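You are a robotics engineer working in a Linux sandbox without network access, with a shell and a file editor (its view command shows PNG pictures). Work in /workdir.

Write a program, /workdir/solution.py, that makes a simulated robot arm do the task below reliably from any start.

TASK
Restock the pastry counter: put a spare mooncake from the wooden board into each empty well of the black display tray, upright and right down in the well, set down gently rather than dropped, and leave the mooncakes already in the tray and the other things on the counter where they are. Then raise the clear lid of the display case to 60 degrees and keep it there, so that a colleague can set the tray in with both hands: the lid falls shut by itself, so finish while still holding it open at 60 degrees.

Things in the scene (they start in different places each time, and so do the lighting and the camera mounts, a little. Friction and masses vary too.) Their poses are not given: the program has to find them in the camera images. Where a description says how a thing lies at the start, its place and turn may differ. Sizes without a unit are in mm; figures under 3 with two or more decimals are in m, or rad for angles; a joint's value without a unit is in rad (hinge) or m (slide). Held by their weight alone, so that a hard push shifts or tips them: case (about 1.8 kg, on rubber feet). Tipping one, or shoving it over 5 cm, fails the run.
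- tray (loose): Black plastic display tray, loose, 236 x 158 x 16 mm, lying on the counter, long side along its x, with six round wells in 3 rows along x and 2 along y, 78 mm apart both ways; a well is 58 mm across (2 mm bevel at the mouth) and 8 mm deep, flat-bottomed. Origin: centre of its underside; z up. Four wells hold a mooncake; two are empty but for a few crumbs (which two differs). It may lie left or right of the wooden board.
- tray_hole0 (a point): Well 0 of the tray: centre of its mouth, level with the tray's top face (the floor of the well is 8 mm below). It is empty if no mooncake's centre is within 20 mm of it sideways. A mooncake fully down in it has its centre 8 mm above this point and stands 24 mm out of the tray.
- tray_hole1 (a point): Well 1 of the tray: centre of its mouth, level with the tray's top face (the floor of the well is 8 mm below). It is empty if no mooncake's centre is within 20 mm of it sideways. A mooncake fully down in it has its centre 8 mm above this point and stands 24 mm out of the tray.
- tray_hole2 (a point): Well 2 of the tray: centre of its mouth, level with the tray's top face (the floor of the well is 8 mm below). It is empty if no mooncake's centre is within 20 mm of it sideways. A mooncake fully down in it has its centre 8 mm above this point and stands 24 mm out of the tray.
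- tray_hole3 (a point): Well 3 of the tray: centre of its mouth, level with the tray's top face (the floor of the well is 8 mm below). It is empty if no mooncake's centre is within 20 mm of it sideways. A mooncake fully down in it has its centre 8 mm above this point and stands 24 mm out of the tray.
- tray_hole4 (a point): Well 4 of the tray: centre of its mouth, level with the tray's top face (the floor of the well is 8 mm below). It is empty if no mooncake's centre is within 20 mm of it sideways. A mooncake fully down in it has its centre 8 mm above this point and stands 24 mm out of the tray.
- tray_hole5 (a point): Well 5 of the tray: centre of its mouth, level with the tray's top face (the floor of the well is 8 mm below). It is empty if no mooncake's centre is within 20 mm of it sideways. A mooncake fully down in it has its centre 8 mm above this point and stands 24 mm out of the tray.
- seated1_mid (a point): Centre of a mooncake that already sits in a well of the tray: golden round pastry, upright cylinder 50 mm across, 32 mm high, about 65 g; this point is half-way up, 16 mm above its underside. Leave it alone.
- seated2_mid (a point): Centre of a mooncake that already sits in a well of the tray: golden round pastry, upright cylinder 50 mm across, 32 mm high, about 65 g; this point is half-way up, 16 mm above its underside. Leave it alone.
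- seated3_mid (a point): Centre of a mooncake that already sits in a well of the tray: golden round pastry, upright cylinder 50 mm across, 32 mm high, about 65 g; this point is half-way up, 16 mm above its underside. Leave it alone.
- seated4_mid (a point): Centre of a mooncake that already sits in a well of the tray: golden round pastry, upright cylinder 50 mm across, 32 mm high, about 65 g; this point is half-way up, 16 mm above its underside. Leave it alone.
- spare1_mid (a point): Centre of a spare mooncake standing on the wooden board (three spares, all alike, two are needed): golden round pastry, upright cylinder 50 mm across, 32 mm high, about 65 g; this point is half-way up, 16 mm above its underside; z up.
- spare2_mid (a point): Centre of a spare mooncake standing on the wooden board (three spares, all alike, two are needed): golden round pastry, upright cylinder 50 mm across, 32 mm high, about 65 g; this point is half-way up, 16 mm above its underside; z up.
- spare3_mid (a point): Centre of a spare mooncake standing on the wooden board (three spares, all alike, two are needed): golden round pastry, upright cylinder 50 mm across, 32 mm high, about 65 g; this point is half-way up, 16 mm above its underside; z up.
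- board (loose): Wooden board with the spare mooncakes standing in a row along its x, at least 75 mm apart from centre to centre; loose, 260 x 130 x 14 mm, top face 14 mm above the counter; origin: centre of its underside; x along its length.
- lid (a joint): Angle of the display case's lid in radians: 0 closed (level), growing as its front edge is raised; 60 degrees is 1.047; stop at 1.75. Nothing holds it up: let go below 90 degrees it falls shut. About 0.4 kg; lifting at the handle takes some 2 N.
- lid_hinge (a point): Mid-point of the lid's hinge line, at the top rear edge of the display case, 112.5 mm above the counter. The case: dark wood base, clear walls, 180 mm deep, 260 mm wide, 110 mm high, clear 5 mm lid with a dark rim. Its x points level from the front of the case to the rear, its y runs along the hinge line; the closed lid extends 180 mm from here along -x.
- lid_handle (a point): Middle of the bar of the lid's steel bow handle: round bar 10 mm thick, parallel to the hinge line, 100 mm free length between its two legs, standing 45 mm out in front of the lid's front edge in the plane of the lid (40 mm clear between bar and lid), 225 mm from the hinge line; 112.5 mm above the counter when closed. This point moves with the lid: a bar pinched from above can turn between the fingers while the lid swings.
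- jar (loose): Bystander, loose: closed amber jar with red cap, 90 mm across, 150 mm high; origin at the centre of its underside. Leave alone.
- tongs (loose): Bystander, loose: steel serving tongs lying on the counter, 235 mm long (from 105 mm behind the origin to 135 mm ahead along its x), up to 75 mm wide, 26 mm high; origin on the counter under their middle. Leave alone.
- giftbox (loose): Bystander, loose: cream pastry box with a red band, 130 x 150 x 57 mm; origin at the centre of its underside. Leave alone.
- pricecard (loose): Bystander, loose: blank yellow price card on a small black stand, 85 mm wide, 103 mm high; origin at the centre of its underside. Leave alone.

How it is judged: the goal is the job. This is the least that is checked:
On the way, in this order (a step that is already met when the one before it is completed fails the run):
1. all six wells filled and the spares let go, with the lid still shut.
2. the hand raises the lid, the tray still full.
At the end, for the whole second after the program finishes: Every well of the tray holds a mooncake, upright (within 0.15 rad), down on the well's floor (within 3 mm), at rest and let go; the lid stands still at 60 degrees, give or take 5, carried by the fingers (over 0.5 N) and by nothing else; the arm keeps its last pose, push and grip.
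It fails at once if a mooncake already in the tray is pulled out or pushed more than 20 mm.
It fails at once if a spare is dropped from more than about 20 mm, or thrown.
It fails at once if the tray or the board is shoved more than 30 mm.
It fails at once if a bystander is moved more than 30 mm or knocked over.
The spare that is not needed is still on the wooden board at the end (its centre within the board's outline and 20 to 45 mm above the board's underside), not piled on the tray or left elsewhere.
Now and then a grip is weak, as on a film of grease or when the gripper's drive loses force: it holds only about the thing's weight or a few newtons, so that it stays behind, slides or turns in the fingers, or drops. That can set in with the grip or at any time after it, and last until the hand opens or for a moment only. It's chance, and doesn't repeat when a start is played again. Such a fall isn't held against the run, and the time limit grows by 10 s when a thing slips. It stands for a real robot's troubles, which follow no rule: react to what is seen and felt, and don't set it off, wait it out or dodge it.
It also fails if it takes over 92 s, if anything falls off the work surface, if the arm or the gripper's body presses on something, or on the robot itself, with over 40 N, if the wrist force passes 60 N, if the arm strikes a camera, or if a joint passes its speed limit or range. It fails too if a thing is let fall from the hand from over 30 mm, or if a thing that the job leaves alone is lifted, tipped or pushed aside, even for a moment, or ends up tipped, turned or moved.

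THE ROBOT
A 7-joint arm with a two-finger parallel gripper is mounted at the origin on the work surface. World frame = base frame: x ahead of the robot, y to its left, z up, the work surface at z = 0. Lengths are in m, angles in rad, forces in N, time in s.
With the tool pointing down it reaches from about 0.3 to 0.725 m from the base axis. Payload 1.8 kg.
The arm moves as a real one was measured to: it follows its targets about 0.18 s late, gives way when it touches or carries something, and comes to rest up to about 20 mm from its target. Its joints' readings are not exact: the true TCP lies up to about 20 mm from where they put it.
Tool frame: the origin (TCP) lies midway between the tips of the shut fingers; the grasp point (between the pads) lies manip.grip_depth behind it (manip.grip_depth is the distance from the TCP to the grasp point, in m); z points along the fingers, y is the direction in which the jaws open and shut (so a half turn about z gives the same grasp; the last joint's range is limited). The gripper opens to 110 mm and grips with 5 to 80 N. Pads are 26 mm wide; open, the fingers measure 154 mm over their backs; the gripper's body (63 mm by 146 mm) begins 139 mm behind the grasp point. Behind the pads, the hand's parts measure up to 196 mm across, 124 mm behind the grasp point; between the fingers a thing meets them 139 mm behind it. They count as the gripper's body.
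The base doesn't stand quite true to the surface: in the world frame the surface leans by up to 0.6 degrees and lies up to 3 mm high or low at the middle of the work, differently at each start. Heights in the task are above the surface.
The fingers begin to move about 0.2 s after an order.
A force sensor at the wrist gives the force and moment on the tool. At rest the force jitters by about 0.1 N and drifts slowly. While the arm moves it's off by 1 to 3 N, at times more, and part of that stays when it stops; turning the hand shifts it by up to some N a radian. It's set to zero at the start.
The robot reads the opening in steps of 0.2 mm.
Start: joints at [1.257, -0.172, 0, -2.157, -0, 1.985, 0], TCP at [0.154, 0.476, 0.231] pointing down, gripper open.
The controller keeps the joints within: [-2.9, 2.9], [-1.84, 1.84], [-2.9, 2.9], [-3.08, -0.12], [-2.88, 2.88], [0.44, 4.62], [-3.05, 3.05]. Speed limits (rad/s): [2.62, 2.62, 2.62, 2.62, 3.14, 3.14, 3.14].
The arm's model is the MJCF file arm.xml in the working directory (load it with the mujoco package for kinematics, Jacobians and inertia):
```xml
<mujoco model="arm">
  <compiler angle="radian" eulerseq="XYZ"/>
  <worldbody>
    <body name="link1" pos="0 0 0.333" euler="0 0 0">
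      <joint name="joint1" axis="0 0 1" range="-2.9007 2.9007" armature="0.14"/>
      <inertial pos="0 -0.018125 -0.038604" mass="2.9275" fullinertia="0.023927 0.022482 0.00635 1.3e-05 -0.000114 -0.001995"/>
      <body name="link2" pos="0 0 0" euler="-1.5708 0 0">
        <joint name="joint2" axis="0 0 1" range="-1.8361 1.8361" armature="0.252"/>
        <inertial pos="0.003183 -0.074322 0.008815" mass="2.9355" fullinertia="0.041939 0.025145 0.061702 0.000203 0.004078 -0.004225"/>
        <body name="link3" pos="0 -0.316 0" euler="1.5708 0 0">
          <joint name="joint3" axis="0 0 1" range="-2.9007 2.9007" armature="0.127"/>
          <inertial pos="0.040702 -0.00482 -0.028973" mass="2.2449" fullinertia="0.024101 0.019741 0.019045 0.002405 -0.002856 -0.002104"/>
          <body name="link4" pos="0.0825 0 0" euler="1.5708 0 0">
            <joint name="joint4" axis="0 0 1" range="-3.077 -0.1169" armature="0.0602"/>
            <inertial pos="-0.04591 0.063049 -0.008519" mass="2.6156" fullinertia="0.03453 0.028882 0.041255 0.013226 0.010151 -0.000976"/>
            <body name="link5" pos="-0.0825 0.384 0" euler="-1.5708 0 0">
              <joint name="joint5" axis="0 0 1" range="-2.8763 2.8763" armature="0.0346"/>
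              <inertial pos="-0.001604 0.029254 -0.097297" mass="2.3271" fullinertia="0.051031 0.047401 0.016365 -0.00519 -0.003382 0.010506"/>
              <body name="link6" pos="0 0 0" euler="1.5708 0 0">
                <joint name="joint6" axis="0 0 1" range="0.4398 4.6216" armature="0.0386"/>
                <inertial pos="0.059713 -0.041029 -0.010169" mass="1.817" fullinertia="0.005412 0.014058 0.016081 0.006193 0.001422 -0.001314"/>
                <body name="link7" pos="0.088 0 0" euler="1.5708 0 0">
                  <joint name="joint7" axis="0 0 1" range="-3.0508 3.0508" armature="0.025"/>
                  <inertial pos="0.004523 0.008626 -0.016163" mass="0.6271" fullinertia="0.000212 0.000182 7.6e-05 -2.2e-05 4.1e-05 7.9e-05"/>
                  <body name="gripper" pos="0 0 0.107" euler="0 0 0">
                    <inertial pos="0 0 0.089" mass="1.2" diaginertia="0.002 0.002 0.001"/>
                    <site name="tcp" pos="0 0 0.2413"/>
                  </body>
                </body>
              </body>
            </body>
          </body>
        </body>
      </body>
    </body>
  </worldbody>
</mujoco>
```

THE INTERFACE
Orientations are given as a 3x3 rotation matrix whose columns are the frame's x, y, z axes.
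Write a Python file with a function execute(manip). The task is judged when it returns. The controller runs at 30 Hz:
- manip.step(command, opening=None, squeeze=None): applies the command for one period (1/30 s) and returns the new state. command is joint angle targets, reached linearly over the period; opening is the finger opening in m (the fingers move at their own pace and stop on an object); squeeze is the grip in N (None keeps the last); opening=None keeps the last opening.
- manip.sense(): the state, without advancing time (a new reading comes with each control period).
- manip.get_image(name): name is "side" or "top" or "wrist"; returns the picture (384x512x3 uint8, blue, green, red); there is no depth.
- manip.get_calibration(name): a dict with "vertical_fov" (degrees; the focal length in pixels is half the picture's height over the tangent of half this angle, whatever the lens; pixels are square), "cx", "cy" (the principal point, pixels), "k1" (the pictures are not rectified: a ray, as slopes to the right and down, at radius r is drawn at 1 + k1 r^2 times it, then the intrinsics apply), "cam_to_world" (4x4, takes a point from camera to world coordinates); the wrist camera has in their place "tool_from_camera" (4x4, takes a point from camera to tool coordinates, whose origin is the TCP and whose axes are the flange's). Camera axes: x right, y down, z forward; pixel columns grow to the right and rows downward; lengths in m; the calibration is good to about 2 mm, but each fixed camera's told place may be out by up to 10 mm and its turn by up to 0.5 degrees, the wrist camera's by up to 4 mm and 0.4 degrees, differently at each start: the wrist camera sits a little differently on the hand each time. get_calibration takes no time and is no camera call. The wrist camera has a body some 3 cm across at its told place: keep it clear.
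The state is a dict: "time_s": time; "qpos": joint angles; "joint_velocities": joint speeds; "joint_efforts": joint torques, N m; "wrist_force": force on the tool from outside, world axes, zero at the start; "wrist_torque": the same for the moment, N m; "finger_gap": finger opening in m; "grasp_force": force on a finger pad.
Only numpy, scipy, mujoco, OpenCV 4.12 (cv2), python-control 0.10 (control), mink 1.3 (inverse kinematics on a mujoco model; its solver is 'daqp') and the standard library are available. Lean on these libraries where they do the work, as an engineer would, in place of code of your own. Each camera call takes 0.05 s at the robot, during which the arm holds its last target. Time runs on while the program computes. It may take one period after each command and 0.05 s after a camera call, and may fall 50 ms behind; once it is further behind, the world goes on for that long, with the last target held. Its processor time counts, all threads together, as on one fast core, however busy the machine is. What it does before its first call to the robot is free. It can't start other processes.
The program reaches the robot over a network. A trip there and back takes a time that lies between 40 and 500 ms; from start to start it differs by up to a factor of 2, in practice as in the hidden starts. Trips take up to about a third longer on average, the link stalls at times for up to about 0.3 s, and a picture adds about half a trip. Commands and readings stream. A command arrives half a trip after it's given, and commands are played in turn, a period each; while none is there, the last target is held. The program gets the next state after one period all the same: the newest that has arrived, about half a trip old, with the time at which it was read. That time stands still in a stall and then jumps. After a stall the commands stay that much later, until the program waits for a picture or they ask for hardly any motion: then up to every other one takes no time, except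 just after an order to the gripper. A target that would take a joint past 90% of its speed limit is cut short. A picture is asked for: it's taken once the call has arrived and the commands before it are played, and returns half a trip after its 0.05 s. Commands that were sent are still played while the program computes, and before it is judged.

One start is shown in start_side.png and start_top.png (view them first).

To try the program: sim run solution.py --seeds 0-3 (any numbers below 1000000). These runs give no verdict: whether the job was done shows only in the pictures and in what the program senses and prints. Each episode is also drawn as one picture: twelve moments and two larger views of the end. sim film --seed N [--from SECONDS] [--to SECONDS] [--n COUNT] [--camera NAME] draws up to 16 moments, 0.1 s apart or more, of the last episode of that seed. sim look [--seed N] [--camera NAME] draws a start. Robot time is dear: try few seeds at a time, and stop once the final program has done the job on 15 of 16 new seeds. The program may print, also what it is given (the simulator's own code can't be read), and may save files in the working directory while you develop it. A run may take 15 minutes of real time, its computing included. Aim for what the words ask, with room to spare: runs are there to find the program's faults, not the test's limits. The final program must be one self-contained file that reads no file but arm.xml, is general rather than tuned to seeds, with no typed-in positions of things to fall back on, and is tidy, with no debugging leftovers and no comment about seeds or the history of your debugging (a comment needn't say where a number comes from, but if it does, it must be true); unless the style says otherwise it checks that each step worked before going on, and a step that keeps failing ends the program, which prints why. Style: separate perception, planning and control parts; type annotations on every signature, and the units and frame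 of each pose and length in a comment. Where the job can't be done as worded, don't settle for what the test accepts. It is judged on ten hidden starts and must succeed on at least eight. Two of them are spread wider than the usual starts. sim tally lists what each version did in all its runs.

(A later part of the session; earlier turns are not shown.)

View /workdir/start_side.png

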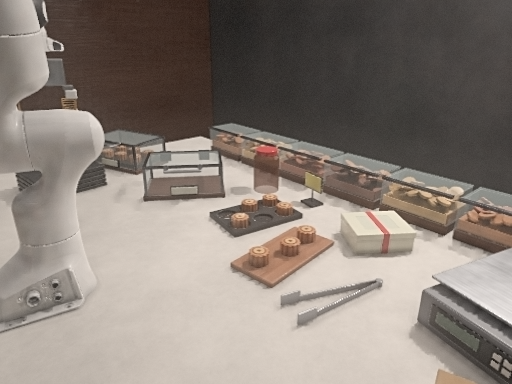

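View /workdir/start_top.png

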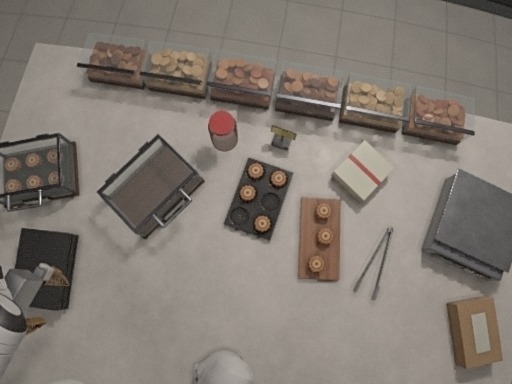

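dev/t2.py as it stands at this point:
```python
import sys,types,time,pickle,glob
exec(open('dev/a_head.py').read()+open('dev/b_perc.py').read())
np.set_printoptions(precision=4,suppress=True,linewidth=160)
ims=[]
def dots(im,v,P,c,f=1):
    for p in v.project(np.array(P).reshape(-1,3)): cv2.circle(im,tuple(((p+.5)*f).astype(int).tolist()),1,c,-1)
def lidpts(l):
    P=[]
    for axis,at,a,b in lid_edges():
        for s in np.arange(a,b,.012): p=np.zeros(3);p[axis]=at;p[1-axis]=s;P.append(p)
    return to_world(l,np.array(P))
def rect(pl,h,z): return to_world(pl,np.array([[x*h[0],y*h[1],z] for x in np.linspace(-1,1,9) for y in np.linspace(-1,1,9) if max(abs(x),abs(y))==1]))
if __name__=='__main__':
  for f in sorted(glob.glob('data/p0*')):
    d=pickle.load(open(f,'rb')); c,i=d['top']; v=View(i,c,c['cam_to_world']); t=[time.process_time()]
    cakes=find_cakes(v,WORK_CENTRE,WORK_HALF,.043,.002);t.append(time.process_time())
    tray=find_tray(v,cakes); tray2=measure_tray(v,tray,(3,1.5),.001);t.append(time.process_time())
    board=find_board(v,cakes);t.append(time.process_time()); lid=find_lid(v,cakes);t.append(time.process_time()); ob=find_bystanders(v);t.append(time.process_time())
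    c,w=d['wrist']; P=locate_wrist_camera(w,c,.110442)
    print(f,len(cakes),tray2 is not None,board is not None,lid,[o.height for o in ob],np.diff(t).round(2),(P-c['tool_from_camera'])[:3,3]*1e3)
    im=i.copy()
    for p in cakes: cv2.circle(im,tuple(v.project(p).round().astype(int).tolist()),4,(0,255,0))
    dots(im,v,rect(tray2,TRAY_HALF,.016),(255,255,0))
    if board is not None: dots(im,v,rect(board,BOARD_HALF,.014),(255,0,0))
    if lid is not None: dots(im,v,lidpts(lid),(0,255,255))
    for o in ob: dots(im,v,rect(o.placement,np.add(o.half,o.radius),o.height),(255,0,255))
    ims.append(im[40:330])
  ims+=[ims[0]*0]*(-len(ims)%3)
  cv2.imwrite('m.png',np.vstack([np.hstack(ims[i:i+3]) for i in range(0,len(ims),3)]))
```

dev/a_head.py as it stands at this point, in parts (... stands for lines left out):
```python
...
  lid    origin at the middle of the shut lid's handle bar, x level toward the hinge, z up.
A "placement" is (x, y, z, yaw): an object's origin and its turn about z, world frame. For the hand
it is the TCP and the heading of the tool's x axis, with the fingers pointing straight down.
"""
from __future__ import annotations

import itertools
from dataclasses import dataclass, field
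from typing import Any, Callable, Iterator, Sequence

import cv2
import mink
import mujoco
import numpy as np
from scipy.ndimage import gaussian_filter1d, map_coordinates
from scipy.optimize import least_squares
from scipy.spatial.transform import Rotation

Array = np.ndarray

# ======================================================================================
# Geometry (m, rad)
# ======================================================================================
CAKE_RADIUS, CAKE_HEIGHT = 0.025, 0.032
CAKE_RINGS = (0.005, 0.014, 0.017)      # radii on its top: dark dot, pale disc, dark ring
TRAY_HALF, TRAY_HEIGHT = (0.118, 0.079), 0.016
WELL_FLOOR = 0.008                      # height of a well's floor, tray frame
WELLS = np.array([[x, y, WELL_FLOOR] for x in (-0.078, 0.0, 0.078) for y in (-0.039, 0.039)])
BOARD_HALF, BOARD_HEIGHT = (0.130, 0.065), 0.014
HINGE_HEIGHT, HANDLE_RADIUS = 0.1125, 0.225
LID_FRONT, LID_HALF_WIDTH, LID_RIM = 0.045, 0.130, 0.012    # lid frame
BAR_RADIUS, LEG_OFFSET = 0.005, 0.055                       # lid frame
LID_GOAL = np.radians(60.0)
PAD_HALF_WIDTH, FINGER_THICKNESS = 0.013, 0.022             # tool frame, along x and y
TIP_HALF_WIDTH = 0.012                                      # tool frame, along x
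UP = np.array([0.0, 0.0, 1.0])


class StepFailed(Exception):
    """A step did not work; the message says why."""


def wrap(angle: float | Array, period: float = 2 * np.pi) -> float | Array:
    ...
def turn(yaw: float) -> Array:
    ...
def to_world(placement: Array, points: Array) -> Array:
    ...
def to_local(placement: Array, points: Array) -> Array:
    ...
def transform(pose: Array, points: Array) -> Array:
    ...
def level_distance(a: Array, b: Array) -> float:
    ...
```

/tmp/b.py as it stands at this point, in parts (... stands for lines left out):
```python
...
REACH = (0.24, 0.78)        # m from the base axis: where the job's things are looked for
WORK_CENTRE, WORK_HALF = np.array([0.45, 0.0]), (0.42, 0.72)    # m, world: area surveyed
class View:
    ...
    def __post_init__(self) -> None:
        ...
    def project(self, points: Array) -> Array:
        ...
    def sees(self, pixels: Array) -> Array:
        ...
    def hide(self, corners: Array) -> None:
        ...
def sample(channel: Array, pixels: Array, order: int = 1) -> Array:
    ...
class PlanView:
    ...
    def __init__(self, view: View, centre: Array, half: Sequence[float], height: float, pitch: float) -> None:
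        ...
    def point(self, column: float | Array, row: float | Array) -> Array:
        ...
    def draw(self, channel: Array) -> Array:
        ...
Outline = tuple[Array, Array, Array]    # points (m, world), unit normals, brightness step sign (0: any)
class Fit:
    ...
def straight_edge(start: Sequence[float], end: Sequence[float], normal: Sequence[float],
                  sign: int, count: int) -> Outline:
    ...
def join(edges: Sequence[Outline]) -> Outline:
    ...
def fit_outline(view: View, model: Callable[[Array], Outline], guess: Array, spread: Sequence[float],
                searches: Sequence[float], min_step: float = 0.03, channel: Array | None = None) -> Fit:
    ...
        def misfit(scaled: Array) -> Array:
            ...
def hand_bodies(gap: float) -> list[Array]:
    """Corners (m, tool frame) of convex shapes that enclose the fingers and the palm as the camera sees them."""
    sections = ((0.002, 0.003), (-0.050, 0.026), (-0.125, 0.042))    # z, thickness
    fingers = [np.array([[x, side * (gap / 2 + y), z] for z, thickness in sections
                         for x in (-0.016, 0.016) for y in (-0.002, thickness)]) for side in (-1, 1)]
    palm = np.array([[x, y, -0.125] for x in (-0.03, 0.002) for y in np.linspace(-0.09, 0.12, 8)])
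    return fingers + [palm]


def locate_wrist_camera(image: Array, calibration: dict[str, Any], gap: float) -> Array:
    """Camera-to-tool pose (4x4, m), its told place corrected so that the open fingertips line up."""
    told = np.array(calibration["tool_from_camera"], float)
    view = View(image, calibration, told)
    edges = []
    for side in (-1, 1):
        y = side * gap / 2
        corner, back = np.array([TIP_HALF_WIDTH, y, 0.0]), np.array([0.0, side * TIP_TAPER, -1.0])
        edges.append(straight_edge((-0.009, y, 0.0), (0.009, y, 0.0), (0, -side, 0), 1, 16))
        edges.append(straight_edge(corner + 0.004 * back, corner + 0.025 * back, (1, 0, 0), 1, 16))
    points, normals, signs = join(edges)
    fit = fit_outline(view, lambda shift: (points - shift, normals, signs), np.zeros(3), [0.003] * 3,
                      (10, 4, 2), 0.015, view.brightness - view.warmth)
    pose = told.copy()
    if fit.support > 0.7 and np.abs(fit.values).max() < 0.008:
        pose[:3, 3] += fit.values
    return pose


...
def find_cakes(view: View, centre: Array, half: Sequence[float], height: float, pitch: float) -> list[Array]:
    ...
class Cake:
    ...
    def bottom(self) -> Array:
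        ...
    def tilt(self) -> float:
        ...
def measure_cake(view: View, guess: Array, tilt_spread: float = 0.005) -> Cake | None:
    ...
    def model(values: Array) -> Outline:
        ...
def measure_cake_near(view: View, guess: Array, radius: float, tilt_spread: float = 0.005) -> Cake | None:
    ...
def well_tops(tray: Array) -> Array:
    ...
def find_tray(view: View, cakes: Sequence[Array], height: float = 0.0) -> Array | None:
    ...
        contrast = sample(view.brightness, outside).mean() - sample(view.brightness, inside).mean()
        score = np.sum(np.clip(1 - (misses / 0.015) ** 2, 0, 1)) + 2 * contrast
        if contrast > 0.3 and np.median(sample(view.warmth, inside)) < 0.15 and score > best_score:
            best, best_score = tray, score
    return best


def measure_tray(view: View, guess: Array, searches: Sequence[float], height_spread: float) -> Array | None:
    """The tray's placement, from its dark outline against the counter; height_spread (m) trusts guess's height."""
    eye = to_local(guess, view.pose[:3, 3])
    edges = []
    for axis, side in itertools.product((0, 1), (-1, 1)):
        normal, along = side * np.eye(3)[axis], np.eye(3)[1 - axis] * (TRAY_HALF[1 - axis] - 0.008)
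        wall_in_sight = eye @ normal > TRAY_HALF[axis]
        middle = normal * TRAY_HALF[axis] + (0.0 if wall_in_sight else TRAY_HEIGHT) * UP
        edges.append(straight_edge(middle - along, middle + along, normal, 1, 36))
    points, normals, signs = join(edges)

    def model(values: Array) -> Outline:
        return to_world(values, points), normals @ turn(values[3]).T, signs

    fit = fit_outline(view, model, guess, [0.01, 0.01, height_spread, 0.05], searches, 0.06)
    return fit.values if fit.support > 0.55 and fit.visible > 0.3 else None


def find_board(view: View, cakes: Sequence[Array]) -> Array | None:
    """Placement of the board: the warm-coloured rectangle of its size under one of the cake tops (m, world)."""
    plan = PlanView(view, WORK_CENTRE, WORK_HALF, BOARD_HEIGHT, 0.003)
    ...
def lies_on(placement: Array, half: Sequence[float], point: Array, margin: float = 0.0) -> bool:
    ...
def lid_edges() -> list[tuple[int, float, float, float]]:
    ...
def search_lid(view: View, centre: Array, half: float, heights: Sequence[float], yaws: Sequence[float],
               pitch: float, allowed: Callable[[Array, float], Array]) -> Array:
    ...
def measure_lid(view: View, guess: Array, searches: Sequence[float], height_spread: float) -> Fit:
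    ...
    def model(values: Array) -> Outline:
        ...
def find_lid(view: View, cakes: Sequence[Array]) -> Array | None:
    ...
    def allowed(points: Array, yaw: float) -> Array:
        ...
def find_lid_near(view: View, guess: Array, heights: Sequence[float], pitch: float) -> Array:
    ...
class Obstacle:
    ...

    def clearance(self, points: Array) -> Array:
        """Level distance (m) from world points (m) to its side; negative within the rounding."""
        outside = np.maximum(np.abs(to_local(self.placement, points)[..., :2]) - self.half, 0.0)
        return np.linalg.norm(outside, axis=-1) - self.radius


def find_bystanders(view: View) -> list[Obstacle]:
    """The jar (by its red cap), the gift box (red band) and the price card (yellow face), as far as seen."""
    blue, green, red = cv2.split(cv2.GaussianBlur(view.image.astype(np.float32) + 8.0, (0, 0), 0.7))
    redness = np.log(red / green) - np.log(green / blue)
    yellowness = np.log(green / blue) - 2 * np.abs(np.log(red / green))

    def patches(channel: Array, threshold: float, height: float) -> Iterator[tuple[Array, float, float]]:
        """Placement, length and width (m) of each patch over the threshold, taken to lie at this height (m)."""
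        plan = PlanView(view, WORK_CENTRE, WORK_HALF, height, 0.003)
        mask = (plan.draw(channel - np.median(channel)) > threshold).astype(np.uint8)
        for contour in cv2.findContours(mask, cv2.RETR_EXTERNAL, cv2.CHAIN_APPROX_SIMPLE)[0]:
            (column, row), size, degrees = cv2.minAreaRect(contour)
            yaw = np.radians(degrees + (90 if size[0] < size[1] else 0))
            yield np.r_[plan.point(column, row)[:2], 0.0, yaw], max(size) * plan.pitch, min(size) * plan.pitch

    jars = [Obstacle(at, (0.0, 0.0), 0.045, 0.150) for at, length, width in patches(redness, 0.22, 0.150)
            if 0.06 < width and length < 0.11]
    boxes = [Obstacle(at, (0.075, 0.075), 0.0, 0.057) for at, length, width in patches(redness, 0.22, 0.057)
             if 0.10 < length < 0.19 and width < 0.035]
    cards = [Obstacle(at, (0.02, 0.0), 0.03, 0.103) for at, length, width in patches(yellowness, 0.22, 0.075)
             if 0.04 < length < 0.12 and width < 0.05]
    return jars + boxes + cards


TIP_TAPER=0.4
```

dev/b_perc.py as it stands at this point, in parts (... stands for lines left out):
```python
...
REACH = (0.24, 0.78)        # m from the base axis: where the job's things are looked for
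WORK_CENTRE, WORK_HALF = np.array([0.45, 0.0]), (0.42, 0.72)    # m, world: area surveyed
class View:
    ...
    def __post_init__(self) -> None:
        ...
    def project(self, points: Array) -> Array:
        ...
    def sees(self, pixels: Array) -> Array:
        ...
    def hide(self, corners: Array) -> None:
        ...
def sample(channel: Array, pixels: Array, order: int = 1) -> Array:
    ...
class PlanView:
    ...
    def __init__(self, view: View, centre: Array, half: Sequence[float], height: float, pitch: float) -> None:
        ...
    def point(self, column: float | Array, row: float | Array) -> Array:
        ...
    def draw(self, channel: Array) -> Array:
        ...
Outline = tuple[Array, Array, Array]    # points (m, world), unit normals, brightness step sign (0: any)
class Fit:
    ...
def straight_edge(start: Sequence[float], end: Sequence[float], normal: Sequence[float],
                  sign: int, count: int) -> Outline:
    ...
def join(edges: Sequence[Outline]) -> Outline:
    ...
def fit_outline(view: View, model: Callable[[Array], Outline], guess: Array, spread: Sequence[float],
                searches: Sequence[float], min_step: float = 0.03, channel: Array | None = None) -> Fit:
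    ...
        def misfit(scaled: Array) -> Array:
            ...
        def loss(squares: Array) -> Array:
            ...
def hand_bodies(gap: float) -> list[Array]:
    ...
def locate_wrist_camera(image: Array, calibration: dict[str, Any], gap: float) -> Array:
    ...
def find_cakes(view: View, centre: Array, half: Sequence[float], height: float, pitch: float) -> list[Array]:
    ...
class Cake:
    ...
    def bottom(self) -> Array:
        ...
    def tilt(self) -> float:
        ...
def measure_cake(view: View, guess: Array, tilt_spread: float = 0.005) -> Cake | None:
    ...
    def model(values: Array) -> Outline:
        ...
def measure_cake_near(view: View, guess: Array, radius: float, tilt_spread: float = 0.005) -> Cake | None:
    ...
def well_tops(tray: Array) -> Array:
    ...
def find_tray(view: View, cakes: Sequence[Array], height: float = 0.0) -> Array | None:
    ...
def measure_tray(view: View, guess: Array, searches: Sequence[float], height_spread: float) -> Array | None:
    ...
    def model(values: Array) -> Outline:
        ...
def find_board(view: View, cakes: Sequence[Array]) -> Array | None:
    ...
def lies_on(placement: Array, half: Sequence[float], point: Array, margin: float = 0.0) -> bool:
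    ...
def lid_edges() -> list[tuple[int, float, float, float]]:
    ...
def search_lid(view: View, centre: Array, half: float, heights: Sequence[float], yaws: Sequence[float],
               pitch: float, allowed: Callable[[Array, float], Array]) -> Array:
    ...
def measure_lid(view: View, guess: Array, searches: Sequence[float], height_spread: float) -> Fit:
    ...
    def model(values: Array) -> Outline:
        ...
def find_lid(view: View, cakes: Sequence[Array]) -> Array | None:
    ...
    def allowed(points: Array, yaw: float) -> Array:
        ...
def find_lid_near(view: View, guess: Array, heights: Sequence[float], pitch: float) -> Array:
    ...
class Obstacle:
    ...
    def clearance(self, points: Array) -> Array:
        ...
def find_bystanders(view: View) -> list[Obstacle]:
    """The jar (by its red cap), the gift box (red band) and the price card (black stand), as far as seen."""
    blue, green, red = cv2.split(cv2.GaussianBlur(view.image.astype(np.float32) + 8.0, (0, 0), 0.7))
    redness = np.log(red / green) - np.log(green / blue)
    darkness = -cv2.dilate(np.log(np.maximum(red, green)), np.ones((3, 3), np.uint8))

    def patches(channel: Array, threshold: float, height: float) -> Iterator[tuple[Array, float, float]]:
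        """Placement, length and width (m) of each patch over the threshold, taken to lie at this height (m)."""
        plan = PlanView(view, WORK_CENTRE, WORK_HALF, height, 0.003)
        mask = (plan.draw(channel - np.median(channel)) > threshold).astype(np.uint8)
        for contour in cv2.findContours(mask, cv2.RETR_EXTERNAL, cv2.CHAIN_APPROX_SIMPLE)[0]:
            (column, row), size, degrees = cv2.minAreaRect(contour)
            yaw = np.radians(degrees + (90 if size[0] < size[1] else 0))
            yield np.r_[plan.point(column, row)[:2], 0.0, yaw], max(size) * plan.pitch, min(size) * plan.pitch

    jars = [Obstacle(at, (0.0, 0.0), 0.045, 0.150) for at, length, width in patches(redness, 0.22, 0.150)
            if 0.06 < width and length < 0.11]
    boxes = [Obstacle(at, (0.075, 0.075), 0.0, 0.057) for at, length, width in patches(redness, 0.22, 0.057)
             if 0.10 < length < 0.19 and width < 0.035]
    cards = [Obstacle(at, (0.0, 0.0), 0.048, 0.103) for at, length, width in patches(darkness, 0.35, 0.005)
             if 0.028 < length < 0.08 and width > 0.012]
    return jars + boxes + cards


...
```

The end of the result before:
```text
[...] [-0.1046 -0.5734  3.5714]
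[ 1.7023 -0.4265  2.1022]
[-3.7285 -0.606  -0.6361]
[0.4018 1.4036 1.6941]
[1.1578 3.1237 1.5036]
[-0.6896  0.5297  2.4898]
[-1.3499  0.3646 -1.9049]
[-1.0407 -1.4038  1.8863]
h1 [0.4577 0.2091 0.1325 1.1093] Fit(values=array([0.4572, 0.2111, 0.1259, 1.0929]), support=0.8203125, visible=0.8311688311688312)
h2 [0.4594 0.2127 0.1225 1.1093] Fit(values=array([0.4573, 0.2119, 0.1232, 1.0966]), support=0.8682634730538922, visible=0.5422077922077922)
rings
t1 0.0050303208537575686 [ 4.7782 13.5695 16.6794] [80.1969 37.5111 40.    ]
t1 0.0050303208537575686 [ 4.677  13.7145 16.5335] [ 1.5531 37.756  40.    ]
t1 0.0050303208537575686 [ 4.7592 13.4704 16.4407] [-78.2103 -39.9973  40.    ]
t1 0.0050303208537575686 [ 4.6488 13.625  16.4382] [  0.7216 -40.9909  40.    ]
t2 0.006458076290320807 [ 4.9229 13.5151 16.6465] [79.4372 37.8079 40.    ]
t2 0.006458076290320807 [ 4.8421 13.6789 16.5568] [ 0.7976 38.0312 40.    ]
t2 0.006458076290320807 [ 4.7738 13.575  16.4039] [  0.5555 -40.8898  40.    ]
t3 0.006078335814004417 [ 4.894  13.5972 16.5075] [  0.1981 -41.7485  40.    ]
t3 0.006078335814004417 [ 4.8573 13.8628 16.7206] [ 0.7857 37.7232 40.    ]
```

```bash
cd /workdir; python - <<'E'
s=open('dev/a_head.py').read()
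s=s.replace("(0.005, 0.014, 0.017)      #","(0.0048, 0.0136, 0.01655)  #")
s=s.replace("""TIP_HALF_WIDTH = 0.012                                      # tool frame, along x
""","""TIP_HALF_WIDTH, TIP_TAPER = 0.012, 0.4  # a fingertip: half size along tool x, slope of its back
""")
open('dev/a_head.py','w').write(s)
s=open('dev/b_perc.py').read()
s=s.replace("TIP_TAPER=0.4\n","")
s=s.replace("y = side * gap / 2\n","y = side * (gap / 2 + 0.0003)   # the tips' edges are slightly rounded\n")
s=s.replace("def find_bystanders(view: View) -> list[Obstacle]:","def find_bystanders(view: View) -> list[Obstacle]:")
s=s.replace("""    darkness = -cv2.dilate(np.log(np.maximum(red, green)), np.ones((3, 3), np.uint8))
""","""    darkness = -cv2.dilate(np.log(np.maximum(red, green)), np.ones((3, 3), np.uint8))
""")
s=s.replace('''def measure_tray(view: View, guess: Array, searches: Sequence[float], height_spread: float) -> Array | None:
    """The tray's placement, from its dark outline against the counter; height_spread (m) trusts guess's height."""
''','''def measure_tray(view: View, guess: Array, radius: float, height_spread: float) -> Array | None:
    """The tray's placement within radius (m) of guess, from its dark outline against the counter.

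    height_spread (m) is how far the height of guess is trusted.
    """
''')
s=s.replace('''    fit = fit_outline(view, model, guess, [0.01, 0.01, height_spread, 0.05], searches, 0.06)
''','''    steps = np.arange(-radius, radius + 1e-6, 0.004)
    shifts = np.array([[x, y, 0.0] for x in steps for y in steps])
    outline, outward, _ = (part[::3] for part in model(guess))
    inside, outside = (view.project(outline + side * 0.005 * outward + shifts[:, None]) for side in (-1, 1))
    contrast = np.clip(sample(view.brightness, outside) - sample(view.brightness, inside), -0.5, 1.0)
    counts = view.sees(inside) & view.sees(outside) & (sample(view.warmth, inside) < 0.15)
    shift = shifts[np.argmax(np.sum(contrast * counts, axis=1))]
    scale = view.focal / view.pose[2, 3]    # pixels per metre
    fit = fit_outline(view, model, guess + np.r_[shift, 0.0], [0.01, 0.01, height_spread, 0.05],
                      (max(0.008 * scale, 3), 3, 1.5), 0.06)
''')
s=s.replace("for y in np.linspace(-0.09, 0.12, 8)])","for y in np.linspace(-0.09, 0.12, 8)])").replace("(-0.03, 0.002)","(-0.03, -0.003)")
open('dev/b_perc.py','w').write(s)
E
cat > dev/b2_perc.py <<'E'
# ---- The whole counter ---------------------------------------------------------------
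@dataclass
class Scene:
    """What the top camera sees (m, world), and how far the wrist camera found that to be off."""
    tray: Array
    board: Array
    lid: Array
    filled: list[bool]              # per well
    spares: list[Array]             # tops of the upright cakes that are not in a well
    furniture: list[Obstacle]       # the case and the bystanders
    sightings: list[tuple[Array, Array]] = field(default_factory=list)  # (point, wrist's minus top's)

    def offset(self, point: Array) -> Array:
        """What to add (m) to a top-camera point to get the joint readings' point, by the nearest sighting."""
        near = min(reversed(self.sightings), key=lambda seen: round(level_distance(seen[0], point), 1), default=None)
        return np.zeros(3) if near is None else near[1]

    def corrected(self, placement: Array, near: Array) -> Array:
        """A top-camera placement as the joint readings have it around the point near (m)."""
        return placement + np.r_[self.offset(near), 0.0]

    def obstacles(self, near: Array, but: Array | None = None) -> list[Obstacle]:
        """All that the hand can hit, corrected for the point near (m), but for the cake with its top at but (m)."""
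        tops = [*well_tops(self.tray)[self.filled], *self.spares]
        cakes = [Obstacle(np.r_[top[:2], 0.0, 0.0], (0.0, 0.0), CAKE_RADIUS, top[2])
                 for top in tops if but is None or level_distance(top, but) > 0.015]
        return [replace(thing, placement=self.corrected(thing.placement, near)) for thing in cakes + self.furniture]


def sort_cakes(cakes: Sequence[Array], tray: Array, board: Array) -> tuple[list[bool], list[Array]]:
    """Which wells hold one of the cake tops (m, world), and the tops of the other cakes within reach."""
    distances = np.array([[level_distance(well, top) for top in cakes] for well in well_tops(tray)])
    spares = []
    for top, nearest in zip(cakes, distances.min(axis=0)):
        if nearest > 0.012 and (np.hypot(*top[:2]) < REACH[1] or lies_on(board, BOARD_HALF, top)):
            floor = BOARD_HEIGHT if lies_on(board, BOARD_HALF, top) else TRAY_HEIGHT * lies_on(tray, TRAY_HALF, top)
            spares.append(np.r_[top[:2], floor + CAKE_HEIGHT])
    return list(distances.min(axis=1) <= 0.012), spares


def find_all_cakes(view: View) -> list[Array]:
    """Tops (m, world) of all upright cakes in a top-camera view."""
    return find_cakes(view, WORK_CENTRE, WORK_HALF, WELL_FLOOR + CAKE_HEIGHT, 0.002)


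def survey(view: View) -> Scene:
    """Find everything in a top-camera view."""
    cakes = find_all_cakes(view)
    tray, board = find_tray(view, cakes), find_board(view, cakes)
    if tray is None or board is None:
        raise StepFailed("the tray or the board is not in sight")
    measured = measure_tray(view, tray, 0.004, 0.001)
    tray = tray if measured is None else measured
    lid = find_lid(view, cakes)
    if lid is None:
        raise StepFailed("the display case is not in sight")
    case, handle = (Obstacle(np.r_[to_world(lid, np.array([middle, 0.0, 0.0]))[:2], 0.0, lid[3]], half, 0.005, 0.12)
                    for middle, half in ((0.135, (0.09, LID_HALF_WIDTH)), (0.02, (0.02, LEG_OFFSET))))
    bystanders = [thing for thing in find_bystanders(view)
                  if not (lies_on(board, BOARD_HALF, thing.placement[:3], 0.015)
                          or lies_on(tray, TRAY_HALF, thing.placement[:3], 0.015)
                          or case.clearance(thing.placement[:3]) < 0.03)]
    return Scene(tray, board, lid, *sort_cakes(cakes, tray, board), [case, handle, *bystanders])


E
cat > dev/c_plan.py <<'E'
# ======================================================================================
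# Planning
# ======================================================================================
CAKE_OPENING, RELEASE_OPENING, BAR_OPENING, FULL_OPENING = 0.072, 0.064, 0.032, 0.110    # m
GRIP_OVERLAP = 0.019        # m of a cake's height taken between the fingers
CARRY_HEIGHT = 0.088        # m, TCP: a carried cake clears those on the board and in the tray
WRIST_RANGE = 2.6           # rad: how far the last joint is turned at most


def bearing(point: Array) -> float:
    """Direction (rad, world) of a point from the robot's base."""
    return float(np.arctan2(point[1], point[0]))


def hand_at(point: Array, yaw: float) -> Array:
    """Hand placement with the TCP at point (m, world), its yaw (rad) unwound about the arm's own heading."""
    return np.r_[point[:3], bearing(point) + wrap(yaw - bearing(point))]


def wrist_angle(hand: Array) -> float:
    """The last joint's angle (rad) at a hand placement."""
    return bearing(hand) - hand[3]


def hand_clearance(hand: Array, opening: float, obstacles: Sequence[Obstacle], loaded: bool = False) -> float:
    """Least level distance (m, at most 0.1) between the hand at a placement and anything tall enough to meet it."""
    layers = [(0.0, PAD_HALF_WIDTH, opening / 2 + FINGER_THICKNESS),    # height over the TCP, half sizes
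              (0.06, 0.02, opening / 2 + 0.035), (0.11, 0.035, 0.098)]
    if loaded:
        layers.append((GRIP_OVERLAP - CAKE_HEIGHT, CAKE_RADIUS, CAKE_RADIUS))
    grid = np.array([[x, y, 0.0] for x in (-1.0, 0.0, 1.0) for y in np.linspace(-1, 1, 9)])
    least = 0.1
    for height, *half in layers:
        points = to_world(hand, grid * [*half, 0.0])
        for thing in obstacles:
            if thing.placement[2] + thing.height + 0.02 > hand[2] + height:
                least = min(least, float(thing.clearance(points).min()))
    return least


def line_between(start: Array, end: Array, share: float) -> Array:
    """Hand placement a share of the way along a straight move that keeps its distance from the base."""
    hand = start + share * (end - start)
    nearest = min(0.33, np.hypot(*start[:2]), np.hypot(*end[:2]))
    hand[:2] *= max(1.0, nearest / np.hypot(*hand[:2]))
    return hand


def travel_height(start: Array, end: Array, opening: float, obstacles: Sequence[Obstacle], loaded: bool) -> float:
    """Lowest TCP height (m, world), from end's up, at which the hand passes safely between two placements."""
    passed = [line_between(start, end, share) for share in np.linspace(0, 1, 3 + int(level_distance(start, end) / 0.05))]
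    for height in np.arange(end[2], 0.21, 0.02):
        tall = [thing for thing in obstacles if thing.placement[2] + thing.height + 0.035 > height]
        if all(hand_clearance(np.r_[hand[:2], height, hand[3]], opening, tall, loaded) > 0.03 for hand in passed):
            return float(height)
    return max(0.21, float(end[2]))


def plan_placing(scene: Scene, well: int) -> Array:
    """Hand placement over a well: jaws on a diagonal, between the neighbours, with the tray in the camera's sight."""
    top = well_tops(scene.tray)[well]
    point, obstacles = top + scene.offset(top) - GRIP_OVERLAP * UP, scene.obstacles(top, but=top)
    inward = bearing(scene.tray[:3] - top)

    def merit(hand: Array) -> float:
        return (min(hand_clearance(hand, RELEASE_OPENING, obstacles), 0.012)
                + 0.002 * np.cos(hand[3] - inward) - 0.0005 * abs(wrist_angle(hand)))

    hands = [hand_at(point, scene.tray[3] + np.pi / 4 + k * np.pi / 2) for k in range(4)]
    return max((hand for hand in hands if abs(wrist_angle(hand)) < WRIST_RANGE), key=merit)


def plan_picking(scene: Scene, tops: Sequence[Array], then: Array) -> tuple[Array, Array]:
    """Of the cakes with these tops (m), the easiest to take on the way to hand placement then, and the hand on it."""
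    options = []
    for top in tops:
        point, obstacles = top + scene.offset(top) - GRIP_OVERLAP * UP, scene.obstacles(top, but=top)
        for angle in np.linspace(-WRIST_RANGE, WRIST_RANGE, 27):
            hand = hand_at(point, bearing(point) - angle)
            merit = (min(hand_clearance(hand, CAKE_OPENING, obstacles), 0.035)
                     - 0.004 * abs(angle - wrist_angle(then)) - 0.002 * abs(angle)
                     - 0.01 * level_distance(point, then) - 0.5 * max(0.0, np.hypot(*point[:2]) - 0.68))
            options.append((merit, top, hand))
    return max(options, key=lambda option: option[0])[1:]


def plan_handle_grip(lid: Array) -> Array:
    """Hand placement with the TCP on the middle of the bar and the jaws across it."""
    return min((hand_at(lid, lid[3] + side * np.pi / 2) for side in (-1, 1)), key=lambda hand: abs(wrist_angle(hand)))


def bar_travel(lid: Array, angle: float) -> Array:
    """How far (m, world) the bar has moved from its shut place with the lid at angle (rad)."""
    return turn(lid[3]) @ (HANDLE_RADIUS * np.array([1 - np.cos(angle), 0.0, np.sin(angle)]))


def smooth_step(share: float) -> float:
    """Minimum-jerk progress from 0 to 1; its top speed is 1.875 times the mean."""
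    return share ** 3 * (10 - 15 * share + 6 * share ** 2)


E
cat > dev/d_ctrl.py <<'E'
# ======================================================================================
# Control
# ======================================================================================
PERIOD = 1 / 30     # s
State = dict[str, Any]


class ArmModel:
    """Kinematics and dynamics from arm.xml, and the joint servo as identified from logged motions."""
    JOINT_STIFFNESS = np.diag([40.0, 30.0, 50.0, 25.0, 35.0, 25.0, 10.0])       # N m/rad
    JOINT_DAMPING = np.diag([4.0, 6.0, 5.0, 5.0, 3.0, 2.0, 1.0])                # N m s/rad
    FLANGE_STIFFNESS = np.diag([400.0] * 3 + [15.0] * 3)                        # N/m, N m/rad
    FLANGE_DAMPING = np.diag([37.0] * 3 + [2.0] * 3)                            # N s/m, N m s/rad

    def __init__(self) -> None:
        self.model = mujoco.MjModel.from_xml_path("arm.xml")
        self.data = mujoco.MjData(self.model)
        self.configuration = mink.Configuration(self.model)
        self.reach = mink.FrameTask("tcp", "site", position_cost=1.0, orientation_cost=1.0)
        self.elbow = mink.PostureTask(self.model, cost=[0, 0, 0.05, 0, 0, 0, 0])
        self.elbow.set_target(np.zeros(7))
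        self.limits = [mink.ConfigurationLimit(self.model, min_distance_from_limits=0.05)]

    def tool_pose(self, joints: Array) -> Array:
        """Tool-to-world pose (4x4, m) at these joint angles (rad)."""
        self.configuration.update(joints)
        return self.configuration.get_transform_frame_to_world("tcp", "site").as_matrix()

    def solve(self, hand: Array, near: Array) -> Array:
        """Joint angles (rad) for a hand placement, starting from angles near them."""
        pose = np.eye(4)
        pose[:3, :3], pose[:3, 3] = turn(hand[3]) * [1, -1, -1], hand[:3]
        self.reach.set_target(mink.SE3.from_matrix(pose))
        self.configuration.update(near)
        for _ in range(5):
            change = mink.solve_ik(self.configuration, [self.reach, self.elbow], 1.0, "daqp", 1e-5, limits=self.limits)
            self.configuration.integrate_inplace(change, 1.0)
            if np.abs(change).max() < 2e-3:
                break
        return self.configuration.q.copy()

    def torques(self, joints: Array, speeds: Array, accelerations: Array) -> tuple[Array, Array]:
        """Gravity torques and the further torques (N m) that this motion of the joints takes."""
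        self.data.qpos, self.data.qvel, self.data.qacc = joints, 0.0, 0.0
        mujoco.mj_inverse(self.model, self.data)
        gravity = self.data.qfrc_inverse.copy()
        self.data.qvel, self.data.qacc = speeds, accelerations
        mujoco.mj_inverse(self.model, self.data)
        return gravity, self.data.qfrc_inverse - gravity

    def target_for(self, joints: Array, speeds: Array, torque: Array) -> Array:
        """The target (rad) at which the servo gives this torque (N m) beyond gravity, in this state of motion."""
        self.data.qpos = joints
        mujoco.mj_fwdPosition(self.model, self.data)
        jacobian = np.zeros((6, 7))
        mujoco.mj_jacBody(self.model, self.data, jacobian[:3], jacobian[3:], self.model.body("gripper").id)
        stiffness = self.JOINT_STIFFNESS + jacobian.T @ self.FLANGE_STIFFNESS @ jacobian
        damping = self.JOINT_DAMPING + jacobian.T @ self.FLANGE_DAMPING @ jacobian
        return joints + np.linalg.solve(stiffness, torque + damping @ speeds)


class JointLosses:
    """Each joint's friction and gravity error, learnt by regression from the torques of free moves."""
    # N m per feature: direction, direction x load, constant, load, speed
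    TYPICAL = np.array([[0.75, 0.10, -0.10, 0.0, 0.3], [0.95, 0.20, -1.80, -0.35, 0.3], [0.65, 0.05, -0.10, 0.0, 0.1],
                        [1.00, 0.20, 0.75, 0.70, 0.15], [0.50, 0.0, 0.0, 0.0, 0.0], [0.77, 0.0, -0.04, 0.0, 0.0],
                        [0.44, 0.0, 0.0, 0.0, 0.05]])

    def __init__(self) -> None:
        self.information = np.tile(np.diag([2.0, 10.0, 1.0, 5.0, 10.0]), (7, 1, 1))
        self.evidence = np.einsum("jab,jb->ja", self.information, self.TYPICAL)
        self.weights = self.TYPICAL.copy()

    @staticmethod
    def features(direction: Array, speeds: Array, gravity: Array) -> Array:
        """Regressors per joint, from its direction (-1 to 1), speed (rad/s) and the gravity torques (N m)."""
        load = np.zeros(7)
        load[:3], load[3] = (abs(gravity[1]) - 28.0) / 10, (abs(gravity[3]) - 23.5) / 10
        return np.c_[direction, direction * load, np.ones(7), load, speeds]

    def torque(self, direction: Array, speeds: Array, gravity: Array) -> Array:
        """Torque (N m) lost in each joint."""
        return np.sum(self.weights * self.features(direction, speeds, gravity), axis=1)

    def observe(self, speeds: Array, gravity: Array, lost: Array) -> None:
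        """Take in the torque (N m) seen to be lost at these speeds (rad/s); slow motion counts most."""
        rows = self.features(np.sign(speeds), speeds, gravity)
        trust = (np.abs(speeds) > 0.012) / (1 + (speeds / 0.3) ** 2)
        self.information += trust[:, None, None] * rows[:, :, None] * rows[:, None, :]
        self.evidence += (trust * lost)[:, None] * rows

    def update(self) -> None:
        """Refit the weights to all that was observed."""
        self.weights = np.linalg.solve(self.information, self.evidence[..., None])[..., 0]


class Robot:
    """Moves the hand, fingers down, with the servo's lag and friction fed forward; takes the pictures."""

    def __init__(self, manip: Any) -> None:
        self.manip, self.arm, self.losses = manip, ArmModel(), JointLosses()
        self.states: list[State] = [manip.sense()]
        self.joints = np.array(self.state["qpos"])      # rad: where the joints are meant to be
        self.speeds, self.direction, self.idle = np.zeros(7), np.zeros(7), np.zeros(7)
        self.opening, self.squeeze = FULL_OPENING, 20.0     # m, N
        self.wrist_calibration = manip.get_calibration("wrist")
        image = manip.get_image("wrist")
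        self.tool_from_camera = locate_wrist_camera(image, self.wrist_calibration, self.gap)

    @property
    def state(self) -> State:
        return self.states[-1]

    @property
    def gap(self) -> float:
        """Opening of the fingers (m)."""
        return float(self.state["finger_gap"])

    @property
    def force(self) -> Array:
        """Force on the hand (N, world), over the last few readings."""
        return np.mean([state["wrist_force"] for state in self.states[-3:]], axis=0)

    @property
    def tool_pose(self) -> Array:
        """Tool-to-world pose (4x4, m) as the joints read."""
        return self.arm.tool_pose(self.state["qpos"])

    @property
    def hand(self) -> Array:
        """The hand's placement as the joints read."""
        return self.placement_of(self.state["qpos"])

    def placement_of(self, joints: Array) -> Array:
        """The hand's placement at these joint angles (rad)."""
        pose = self.arm.tool_pose(joints)
        nominal = joints[0] - joints[6]
        return np.r_[pose[:3, 3], nominal + wrap(bearing(pose[:3, 0]) - nominal)]

    def step(self, joints: Array) -> None:
        """Drive to these joint angles (rad) in one period."""
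        speeds = (joints - self.joints) / PERIOD
        gravity, inertial = self.arm.torques(joints, speeds, np.clip((speeds - self.speeds) / PERIOD, -4.0, 4.0))
        moving = np.abs(speeds) > 0.002
        self.idle = np.where(moving, 0, self.idle + 1)
        # A joint that has just stopped is pushed on a little longer, to let it creep home.
        self.direction = np.where(moving, np.sign(speeds), self.direction * np.where(self.idle > 4, 0.5, 1.0))
        torque = inertial + self.losses.torque(0.95 * self.direction, speeds, gravity)
        self.joints, self.speeds = joints, speeds
        self.states.append(self.manip.step(self.arm.target_for(joints, speeds, torque), self.opening, self.squeeze))

    def hold(self, duration: float) -> None:
        """Keep still for duration (s)."""
        for _ in range(round(duration / PERIOD)):
            self.step(self.joints)

    def settle(self) -> None:
        """Wait until the readings show the arm at rest, then take its place as the one to keep."""
        self.hold(0.3)
        for _ in range(30):
            recent = self.states[-3:]
            fresh = recent[-1]["time_s"] > recent[0]["time_s"]
            if fresh and max(np.abs(state["joint_velocities"]).max() for state in recent) < 0.012:
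                break
            self.step(self.joints)

    def adopt_reading(self) -> None:
        """Let the next move start from where the resting arm really is."""
        self.joints, self.speeds = np.array(self.state["qpos"]), np.zeros(7)

    def follow(self, path: Callable[[float], Array], duration: float, stop: Callable[[], bool] | None = None) -> bool:
        """Take the hand along path (share 0 to 1 -> placement) in duration (s); False if stop cut it short."""
        ideal = self.arm.solve(path(0.0), self.joints)
        mismatch = self.joints - ideal
        count = max(2, round(duration / PERIOD))
        for index in range(1, count + 1):
            share = smooth_step(index / count)
            ideal = self.arm.solve(path(share), ideal)
            self.step(ideal + (1 - share) * mismatch)
            if stop is not None and stop():
                self.brake()
                return False
        return True

    def brake(self) -> None:
        """Come to a quick, smooth stop."""
        while np.abs(self.speeds).max() > 0.15:
            self.step(self.joints + 0.7 * self.speeds * PERIOD)

    def move(self, hand: Array, speed: float = 0.45, stop: Callable[[], bool] | None = None) -> bool:
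        """Move straight to a hand placement at a top speed (m/s); False if stop cut it short."""
        start, first = self.placement_of(self.joints), len(self.states)
        length, swing = float(np.linalg.norm(hand[:3] - start[:3])), abs(wrist_angle(hand) - wrist_angle(start))
        duration = max(0.35, 1.875 * length / speed, np.sqrt(5.8 * length / 1.2), 1.875 * swing / 1.9, np.sqrt(5.8 * swing / 5))
        done = self.follow(lambda share: line_between(start, hand, share), duration, stop)
        self.learn(self.states[first:])
        return done

    def learn(self, states: Sequence[State]) -> None:
        """Improve the friction model from those of the readings in which the hand touched nothing."""
        for before, now, after in zip(states[::2], states[1::2], states[2::2]):
            span = after["time_s"] - before["time_s"]
            if 0.04 < span < 0.1 and np.linalg.norm(now["wrist_force"] - states[0]["wrist_force"]) < 2.0:
                accelerations = (after["joint_velocities"] - before["joint_velocities"]) / span
                gravity, inertial = self.arm.torques(now["qpos"], now["joint_velocities"], accelerations)
                self.losses.observe(now["joint_velocities"], gravity, now["joint_efforts"] - gravity - inertial)
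        self.losses.update()

    def bump_guard(self, limit: float) -> Callable[[], bool]:
        """A test for the force on the hand having changed by more than limit (N) from what it is now."""
        before = self.force
        return lambda: bool(np.linalg.norm(self.force - before) > limit)

    def open_to(self, opening: float) -> None:
        """Open the fingers to opening (m) and wait until they are nearly there."""
        self.opening = opening
        for _ in range(60):
            self.step(self.joints)
            if self.gap > opening - 0.004:
                return
        raise StepFailed("the fingers do not open")

    def close(self, squeeze: float) -> float:
        """Shut the fingers with squeeze (N), wait until they stop, and return their gap (m)."""
        before, self.opening, self.squeeze = self.gap, 0.0, squeeze
        for _ in range(75):
            self.step(self.joints)
            earlier = self.states[-5]
            fresh = self.state["time_s"] - earlier["time_s"] > 0.08
            if fresh and self.gap < before - 0.003 and abs(earlier["finger_gap"] - self.gap) < 0.0005:
                break
        return self.gap

    def wrist_view(self) -> View:
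        """A wrist picture from the arm at rest, the hand's own parts marked as covered."""
        self.hold(0.25)
        image = self.manip.get_image("wrist")
        self.states.append(self.manip.sense())
        self.adopt_reading()
        pose = self.tool_pose
        view = View(image, self.wrist_calibration, pose @ self.tool_from_camera)
        for corners in hand_bodies(self.gap):
            view.hide(transform(pose, corners))
        return view

    def top_view(self) -> View:
        """A picture from the top camera."""
        calibration = self.manip.get_calibration("top")
        return View(self.manip.get_image("top"), calibration, np.array(calibration["cam_to_world"]))


E
cat > dev/e_job.py <<'E'
# ======================================================================================
# The job
# ======================================================================================
CAKE_SQUEEZE, BAR_SQUEEZE = 20.0, 20.0      # N


class Job:
    """Fills the wells, then raises the lid, checking each step."""

    def __init__(self, manip: Any) -> None:
        self.robot, self.grip_depth = Robot(manip), float(manip.grip_depth)
        self.scene = survey(self.robot.top_view())

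    def report(self, message: str) -> None:
        print(f"{self.robot.state['time_s']:5.1f} s  {message}")

    def travel(self, hand: Array, loaded: bool = False, stop: Callable[[], bool] | None = None) -> bool:
        """Go to above a hand placement, over whatever is in the way; False if stop cut it short."""
        robot = self.robot
        start = robot.placement_of(robot.joints)
        opening = robot.gap if loaded else max(robot.gap, robot.opening)
        height = travel_height(start, hand, opening, self.scene.obstacles(hand), loaded)
        if start[2] < height - 0.008 and not robot.move(np.r_[start[:2], height, start[3]], stop=stop):
            return False
        return robot.move(np.r_[hand[:2], height, hand[3]], 0.35 if loaded else 0.5, stop)

    def rise(self, height: float) -> None:
        """Move straight up to a TCP height (m, world)."""
        hand = self.robot.placement_of(self.robot.joints)
        self.robot.move(np.r_[hand[:2], max(height, hand[2]), hand[3]], 0.25)

    # ---- Mooncakes -------------------------------------------------------------------
    def held_cake(self, view: View) -> Cake | None:
        """The cake between the fingers (world frame), if it is seen there; it is marked as covering the view."""
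        cake = measure_cake_near(view, self.robot.hand[:3] + (GRIP_OVERLAP - 0.004) * UP, 0.014, 0.3)
        if cake is None or self.robot.gap < 0.04 or cake.top[2] < self.robot.hand[2] - 0.004:
            return None
        rim = (CAKE_RADIUS + 0.002) * np.array([turn(angle)[:, 0] for angle in np.linspace(0, 2 * np.pi, 16)])
        view.hide(np.vstack([cake.top + rim, cake.bottom + rim]))
        return cake

    def pick(self, top: Array, hand: Array) -> None:
        """Take the cake whose top the top camera saw at top (m), with the hand's yaw as in hand."""
        robot, scene = self.robot, self.scene
        robot.opening = CAKE_OPENING
        self.travel(hand + [0, 0, 0.075, 0])
        cake = measure_cake_near(robot.wrist_view(), top + scene.offset(top), 0.045)
        if cake is None:
            raise StepFailed("the spare is not where it was seen")
        robot.move(np.r_[cake.top + 0.012 * UP, hand[3]], 0.2, robot.bump_guard(8.0))
        first = cake.top
        cake = measure_cake_near(robot.wrist_view(), cake.top, 0.015)
        if cake is None:
            raise StepFailed("the spare was lost from sight")
        scene.sightings.append((top, cake.top - top))
        dbg('pick', (cake.top - top), (cake.top - first), robot.hand[:3] - first)
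        if not robot.move(np.r_[cake.top - GRIP_OVERLAP * UP, hand[3]], 0.1, robot.bump_guard(6.0)):
            raise StepFailed("the fingers met something on the way down")
        if abs(robot.close(CAKE_SQUEEZE) - 2 * CAKE_RADIUS) > 0.006:
            raise StepFailed("the fingers did not close on the spare")
        dbg('closed', robot.hand[:3] - cake.top, robot.force, g=robot.gap)
        scene.spares = [other for other in scene.spares if other is not top]
        robot.adopt_reading()
        self.rise(CARRY_HEIGHT + scene.offset(top)[2])

    def place(self, well: int, hand: Array) -> None:
        robot, scene = self.robot, self.scene
        spot = well_tops(scene.tray)[well]
        held = self.held_cake(robot.wrist_view())
        if held is None:
            raise StepFailed("the spare did not come with the hand")
        dbg('held', held.top - robot.hand[:3], held.axis)
        dropped = lambda: robot.gap < 0.04
        if not self.travel(np.r_[hand[:2], CARRY_HEIGHT + scene.offset(spot)[2], hand[3]], True, dropped):
            raise StepFailed("the spare fell on the way")
        tray, radius, spread = scene.corrected(scene.tray, spot), 0.044, 0.02
        for attempt in range(6):
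            view = robot.wrist_view()
            held = self.held_cake(view)
            if held is None:
                raise StepFailed("the spare fell")
            tray = measure_tray(view, tray, radius, spread)
            if tray is None:
                raise StepFailed("tray not seen")
            radius, spread = 0.004, 0.002
            error = to_world(tray, WELLS[well]) - (held.top - CAKE_HEIGHT * UP)
            dbg('place', tray[:3] - scene.tray[:3], error, held.top - robot.hand[:3], held.axis)
            if np.hypot(*error[:2]) > 0.002 or error[2] < -0.03:
                robot.move(robot.hand + np.r_[error + 0.018 * UP, 0.0], 0.15, robot.bump_guard(6.0))
                continue
            seat, before = robot.hand + np.r_[error, 0.0], robot.force
            robot.move(seat - [0, 0, 0.004, 0], 0.035, lambda: robot.force[2] - before[2] > 3.0)
            robot.settle()
            dbg('seat', robot.hand[:3] - seat[:3], (robot.force - before) / 1e3)
            if robot.hand[2] < seat[2] + 0.004:
                break
            robot.adopt_reading()
            self.rise(seat[2] + 0.018)
        else:
            raise StepFailed("the spare does not go into the well")
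        scene.sightings.append((spot, well_tops(tray)[well] - spot))
        robot.adopt_reading()
        robot.open_to(RELEASE_OPENING)
        self.rise(seat[2] + 0.06)
        view = robot.wrist_view()
        tray = measure_tray(view, tray, 0.004, 0.002)
        cake = measure_cake_near(view, well_tops(tray)[well], 0.02, 0.1)
        dbg('after', cake.top - well_tops(tray)[well], cake.axis)
        scene.filled[well] = True

    # ---- Lid -------------------------------------------------------------------------
    def grip_handle(self) -> Array:
        robot, scene = self.robot, self.scene
        robot.opening = FULL_OPENING
        lid = scene.corrected(scene.lid, scene.lid)
        self.travel(plan_handle_grip(lid) + [0, 0, 0.10, 0])
        view = robot.wrist_view()
        fit = measure_lid(view, find_lid_near(view, lid, lid[2] + np.linspace(-0.02, 0.02, 5), 0.002), (4, 2, 1.5), 0.02)
        dbg('lid1', fit.values - scene.lid, s=fit.support)
        lid = fit.values
        robot.opening = BAR_OPENING
        robot.move(plan_handle_grip(lid) + [0, 0, 0.025, 0], 0.15)
        fit = measure_lid(robot.wrist_view(), lid, (5, 2, 1.5), 0.002)
        dbg('lid2', fit.values - lid, s=fit.support)
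        lid = fit.values
        robot.move(plan_handle_grip(lid) - [0, 0, self.grip_depth + 0.002, 0], 0.1, robot.bump_guard(6.0))
        gap = robot.close(BAR_SQUEEZE)
        dbg('bar', to_local(lid, robot.hand[:3]), robot.force / 1e3, g=gap)
        return lid

    def raise_lid(self, lid: Array) -> None:
        robot = self.robot
        robot.wrist_view()
        start = robot.hand
        robot.follow(lambda share: start + np.r_[bar_travel(lid, share * LID_GOAL), 0.0], 4.0, lambda: robot.gap < 0.005)
        robot.settle()
        dbg('up', robot.hand[:3] - start[:3] - bar_travel(lid, LID_GOAL), robot.force / 1e3, g=robot.gap)
        robot.wrist_view()
        robot.top_view()
        robot.manip.get_image('side')

    def run(self) -> None:
        scene = self.scene
        for well in [w for w in range(6) if not scene.filled[w]]:
            self.pick(*plan_picking(scene, scene.spares, plan_placing(scene, well)))
            self.place(well, plan_placing(scene, well))
            self.report("placed")
        self.raise_lid(self.grip_handle())
        self.report("done")


def dbg(name, *v, **k):
    print('   ', name, *[(np.asarray(x) * 1e3).round(1) for x in v], k)


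def execute(manip: Any) -> None:
    """Do the job; if a step keeps failing, stop and say why."""
    try:
        Job(manip).run()
    except StepFailed as failure:
        print(f"Stopped: {failure}")
E
sed -i 's/import dataclass, field/import dataclass, field, replace/' dev/a_head.py
cat > dev/rec.py <<'E'

import pickle, traceback
np.set_printoptions(suppress=True,linewidth=200)
_execute=execute
class Rec:
    def __init__(s,m): s.m=m; s.log=[]; s.grip_depth=m.grip_depth
    def __getattr__(s,n):
        def f(*a,**k):
            r=getattr(s.m,n)(*a,**k); s.log.append((n,a,r,WANT[0])); return r
        return f
WANT=[None]
_step=Robot.step
def _st(self,j): WANT[0]=j; _step(self,j)
Robot.step=_st
def execute(manip):
    r=Rec(manip)
    try: _execute(r)
    except Exception: traceback.print_exc(); print(traceback.format_exc())
    k=int(abs(manip.get_calibration('top')['cam_to_world'][0,3])*1e6)
    print('REC',k); pickle.dump(r.log,open('data/r_%d.pkl'%k,'wb'))
E
cat > dev/mk.sh <<'E'
cd /workdir; cat dev/a_head.py dev/b_perc.py dev/b2_perc.py dev/c_plan.py dev/d_ctrl.py dev/e_job.py > solution.py; cat solution.py dev/rec.py > dev/run.py
E
sh dev/mk.sh; sim run dev/run.py --seeds 0
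```

```text
seed 0: ran (44.15 s, 0.68 s of it while the program computed)
  peaks (forces smoothed over 0.04 s; joint_speed as a share of its limit): {'wrist_N': 6.15, 'joint_speed': 0.41}
  printed:
        pick [  5.6 -10.    9.8] [-1.5  2.5 -0.9] [-1.5 -1.6 10.1] {}
        closed [ -1.7  -0.6 -20.2] [ 34.5 279.5 310.1] {'g': 0.047557999999999996}
        held [ 0.5  2.4 21.4] [ -9.7  -9.6 999.9] {}
        place [  0.9 -11.5   7.2] [ -6.3  -2.9 -71.7] [ 1.8 -1.6 21.3] [  8.9  22.1 999.7] {}
        place [ 2.  -9.1  7.2] [  1.8   1.1 -15.9] [ 1.8 -1.6 21.2] [ 10.8  23.  999.7] {}
        place [ 2.  -9.2  7.3] [  0.7  -0.1 -17.7] [ 1.7 -1.5 21.1] [ 14.8  17.9 999.7] {}
        seat [-0.5 -0.1 -0.4] [-0.6  0.6  2.7] {}
        after [-1.5 -0.5 -1. ] [ -0.2  19.7 999.8] {}
     15.7 s  placed
        pick [ 2.  -9.4  8.4] [-0.8  1.9  0.5] [-0.8  0.3  8.8] {}
        closed [ -0.6  -1.1 -20.4] [  658.2 -1094.7   179.3] {'g': 0.047557999999999996}
        held [-0.4 -0.1 21.5] [-31.3   6.  999.5] {}
        place [  0.9 -14.5   2.6] [  0.5  -4.1 -71.9] [ 0.3  0.6 20.4] [ 16.   13.3 999.8] {}
        place [  2.8 -12.5   4. ] [  3.7   2.3 -14.2] [ 0.1  0.4 21. ] [ 23.9  19.7 999.5] {}
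        place [  1.5 -12.4   3. ] [ -1.1  -1.7 -19.1] [ 0.1  0.5 21. ] [ 25.5  16.8 999.5] {}
        seat [-0.7  0.7  3.6] [-1.1  1.4  5.2] {}
        after [-2.5 -0.1  1.7] [-18.   20.5 999.6] {}
     30.0 s  placed
        lid1 [ 11.5 -11.   14.5  18.8] {'s': 0.7837837837837838}
        lid2 [-1.5  1.2  0.2  2.1] {'s': 0.7662337662337663}
        bar [  0.2  -1.3 -21.1] [ 1.2 -0.6 -1.6] {'g': 0.00711}
        up [-0.9 -8.3  1.6] [ 0.7 -3.9  1.4] {'g': 0.00711}
     42.1 s  done
    REC 309805
seed 0 drawn, picture: /workdir/pics/film_25_0.png
1 run
```

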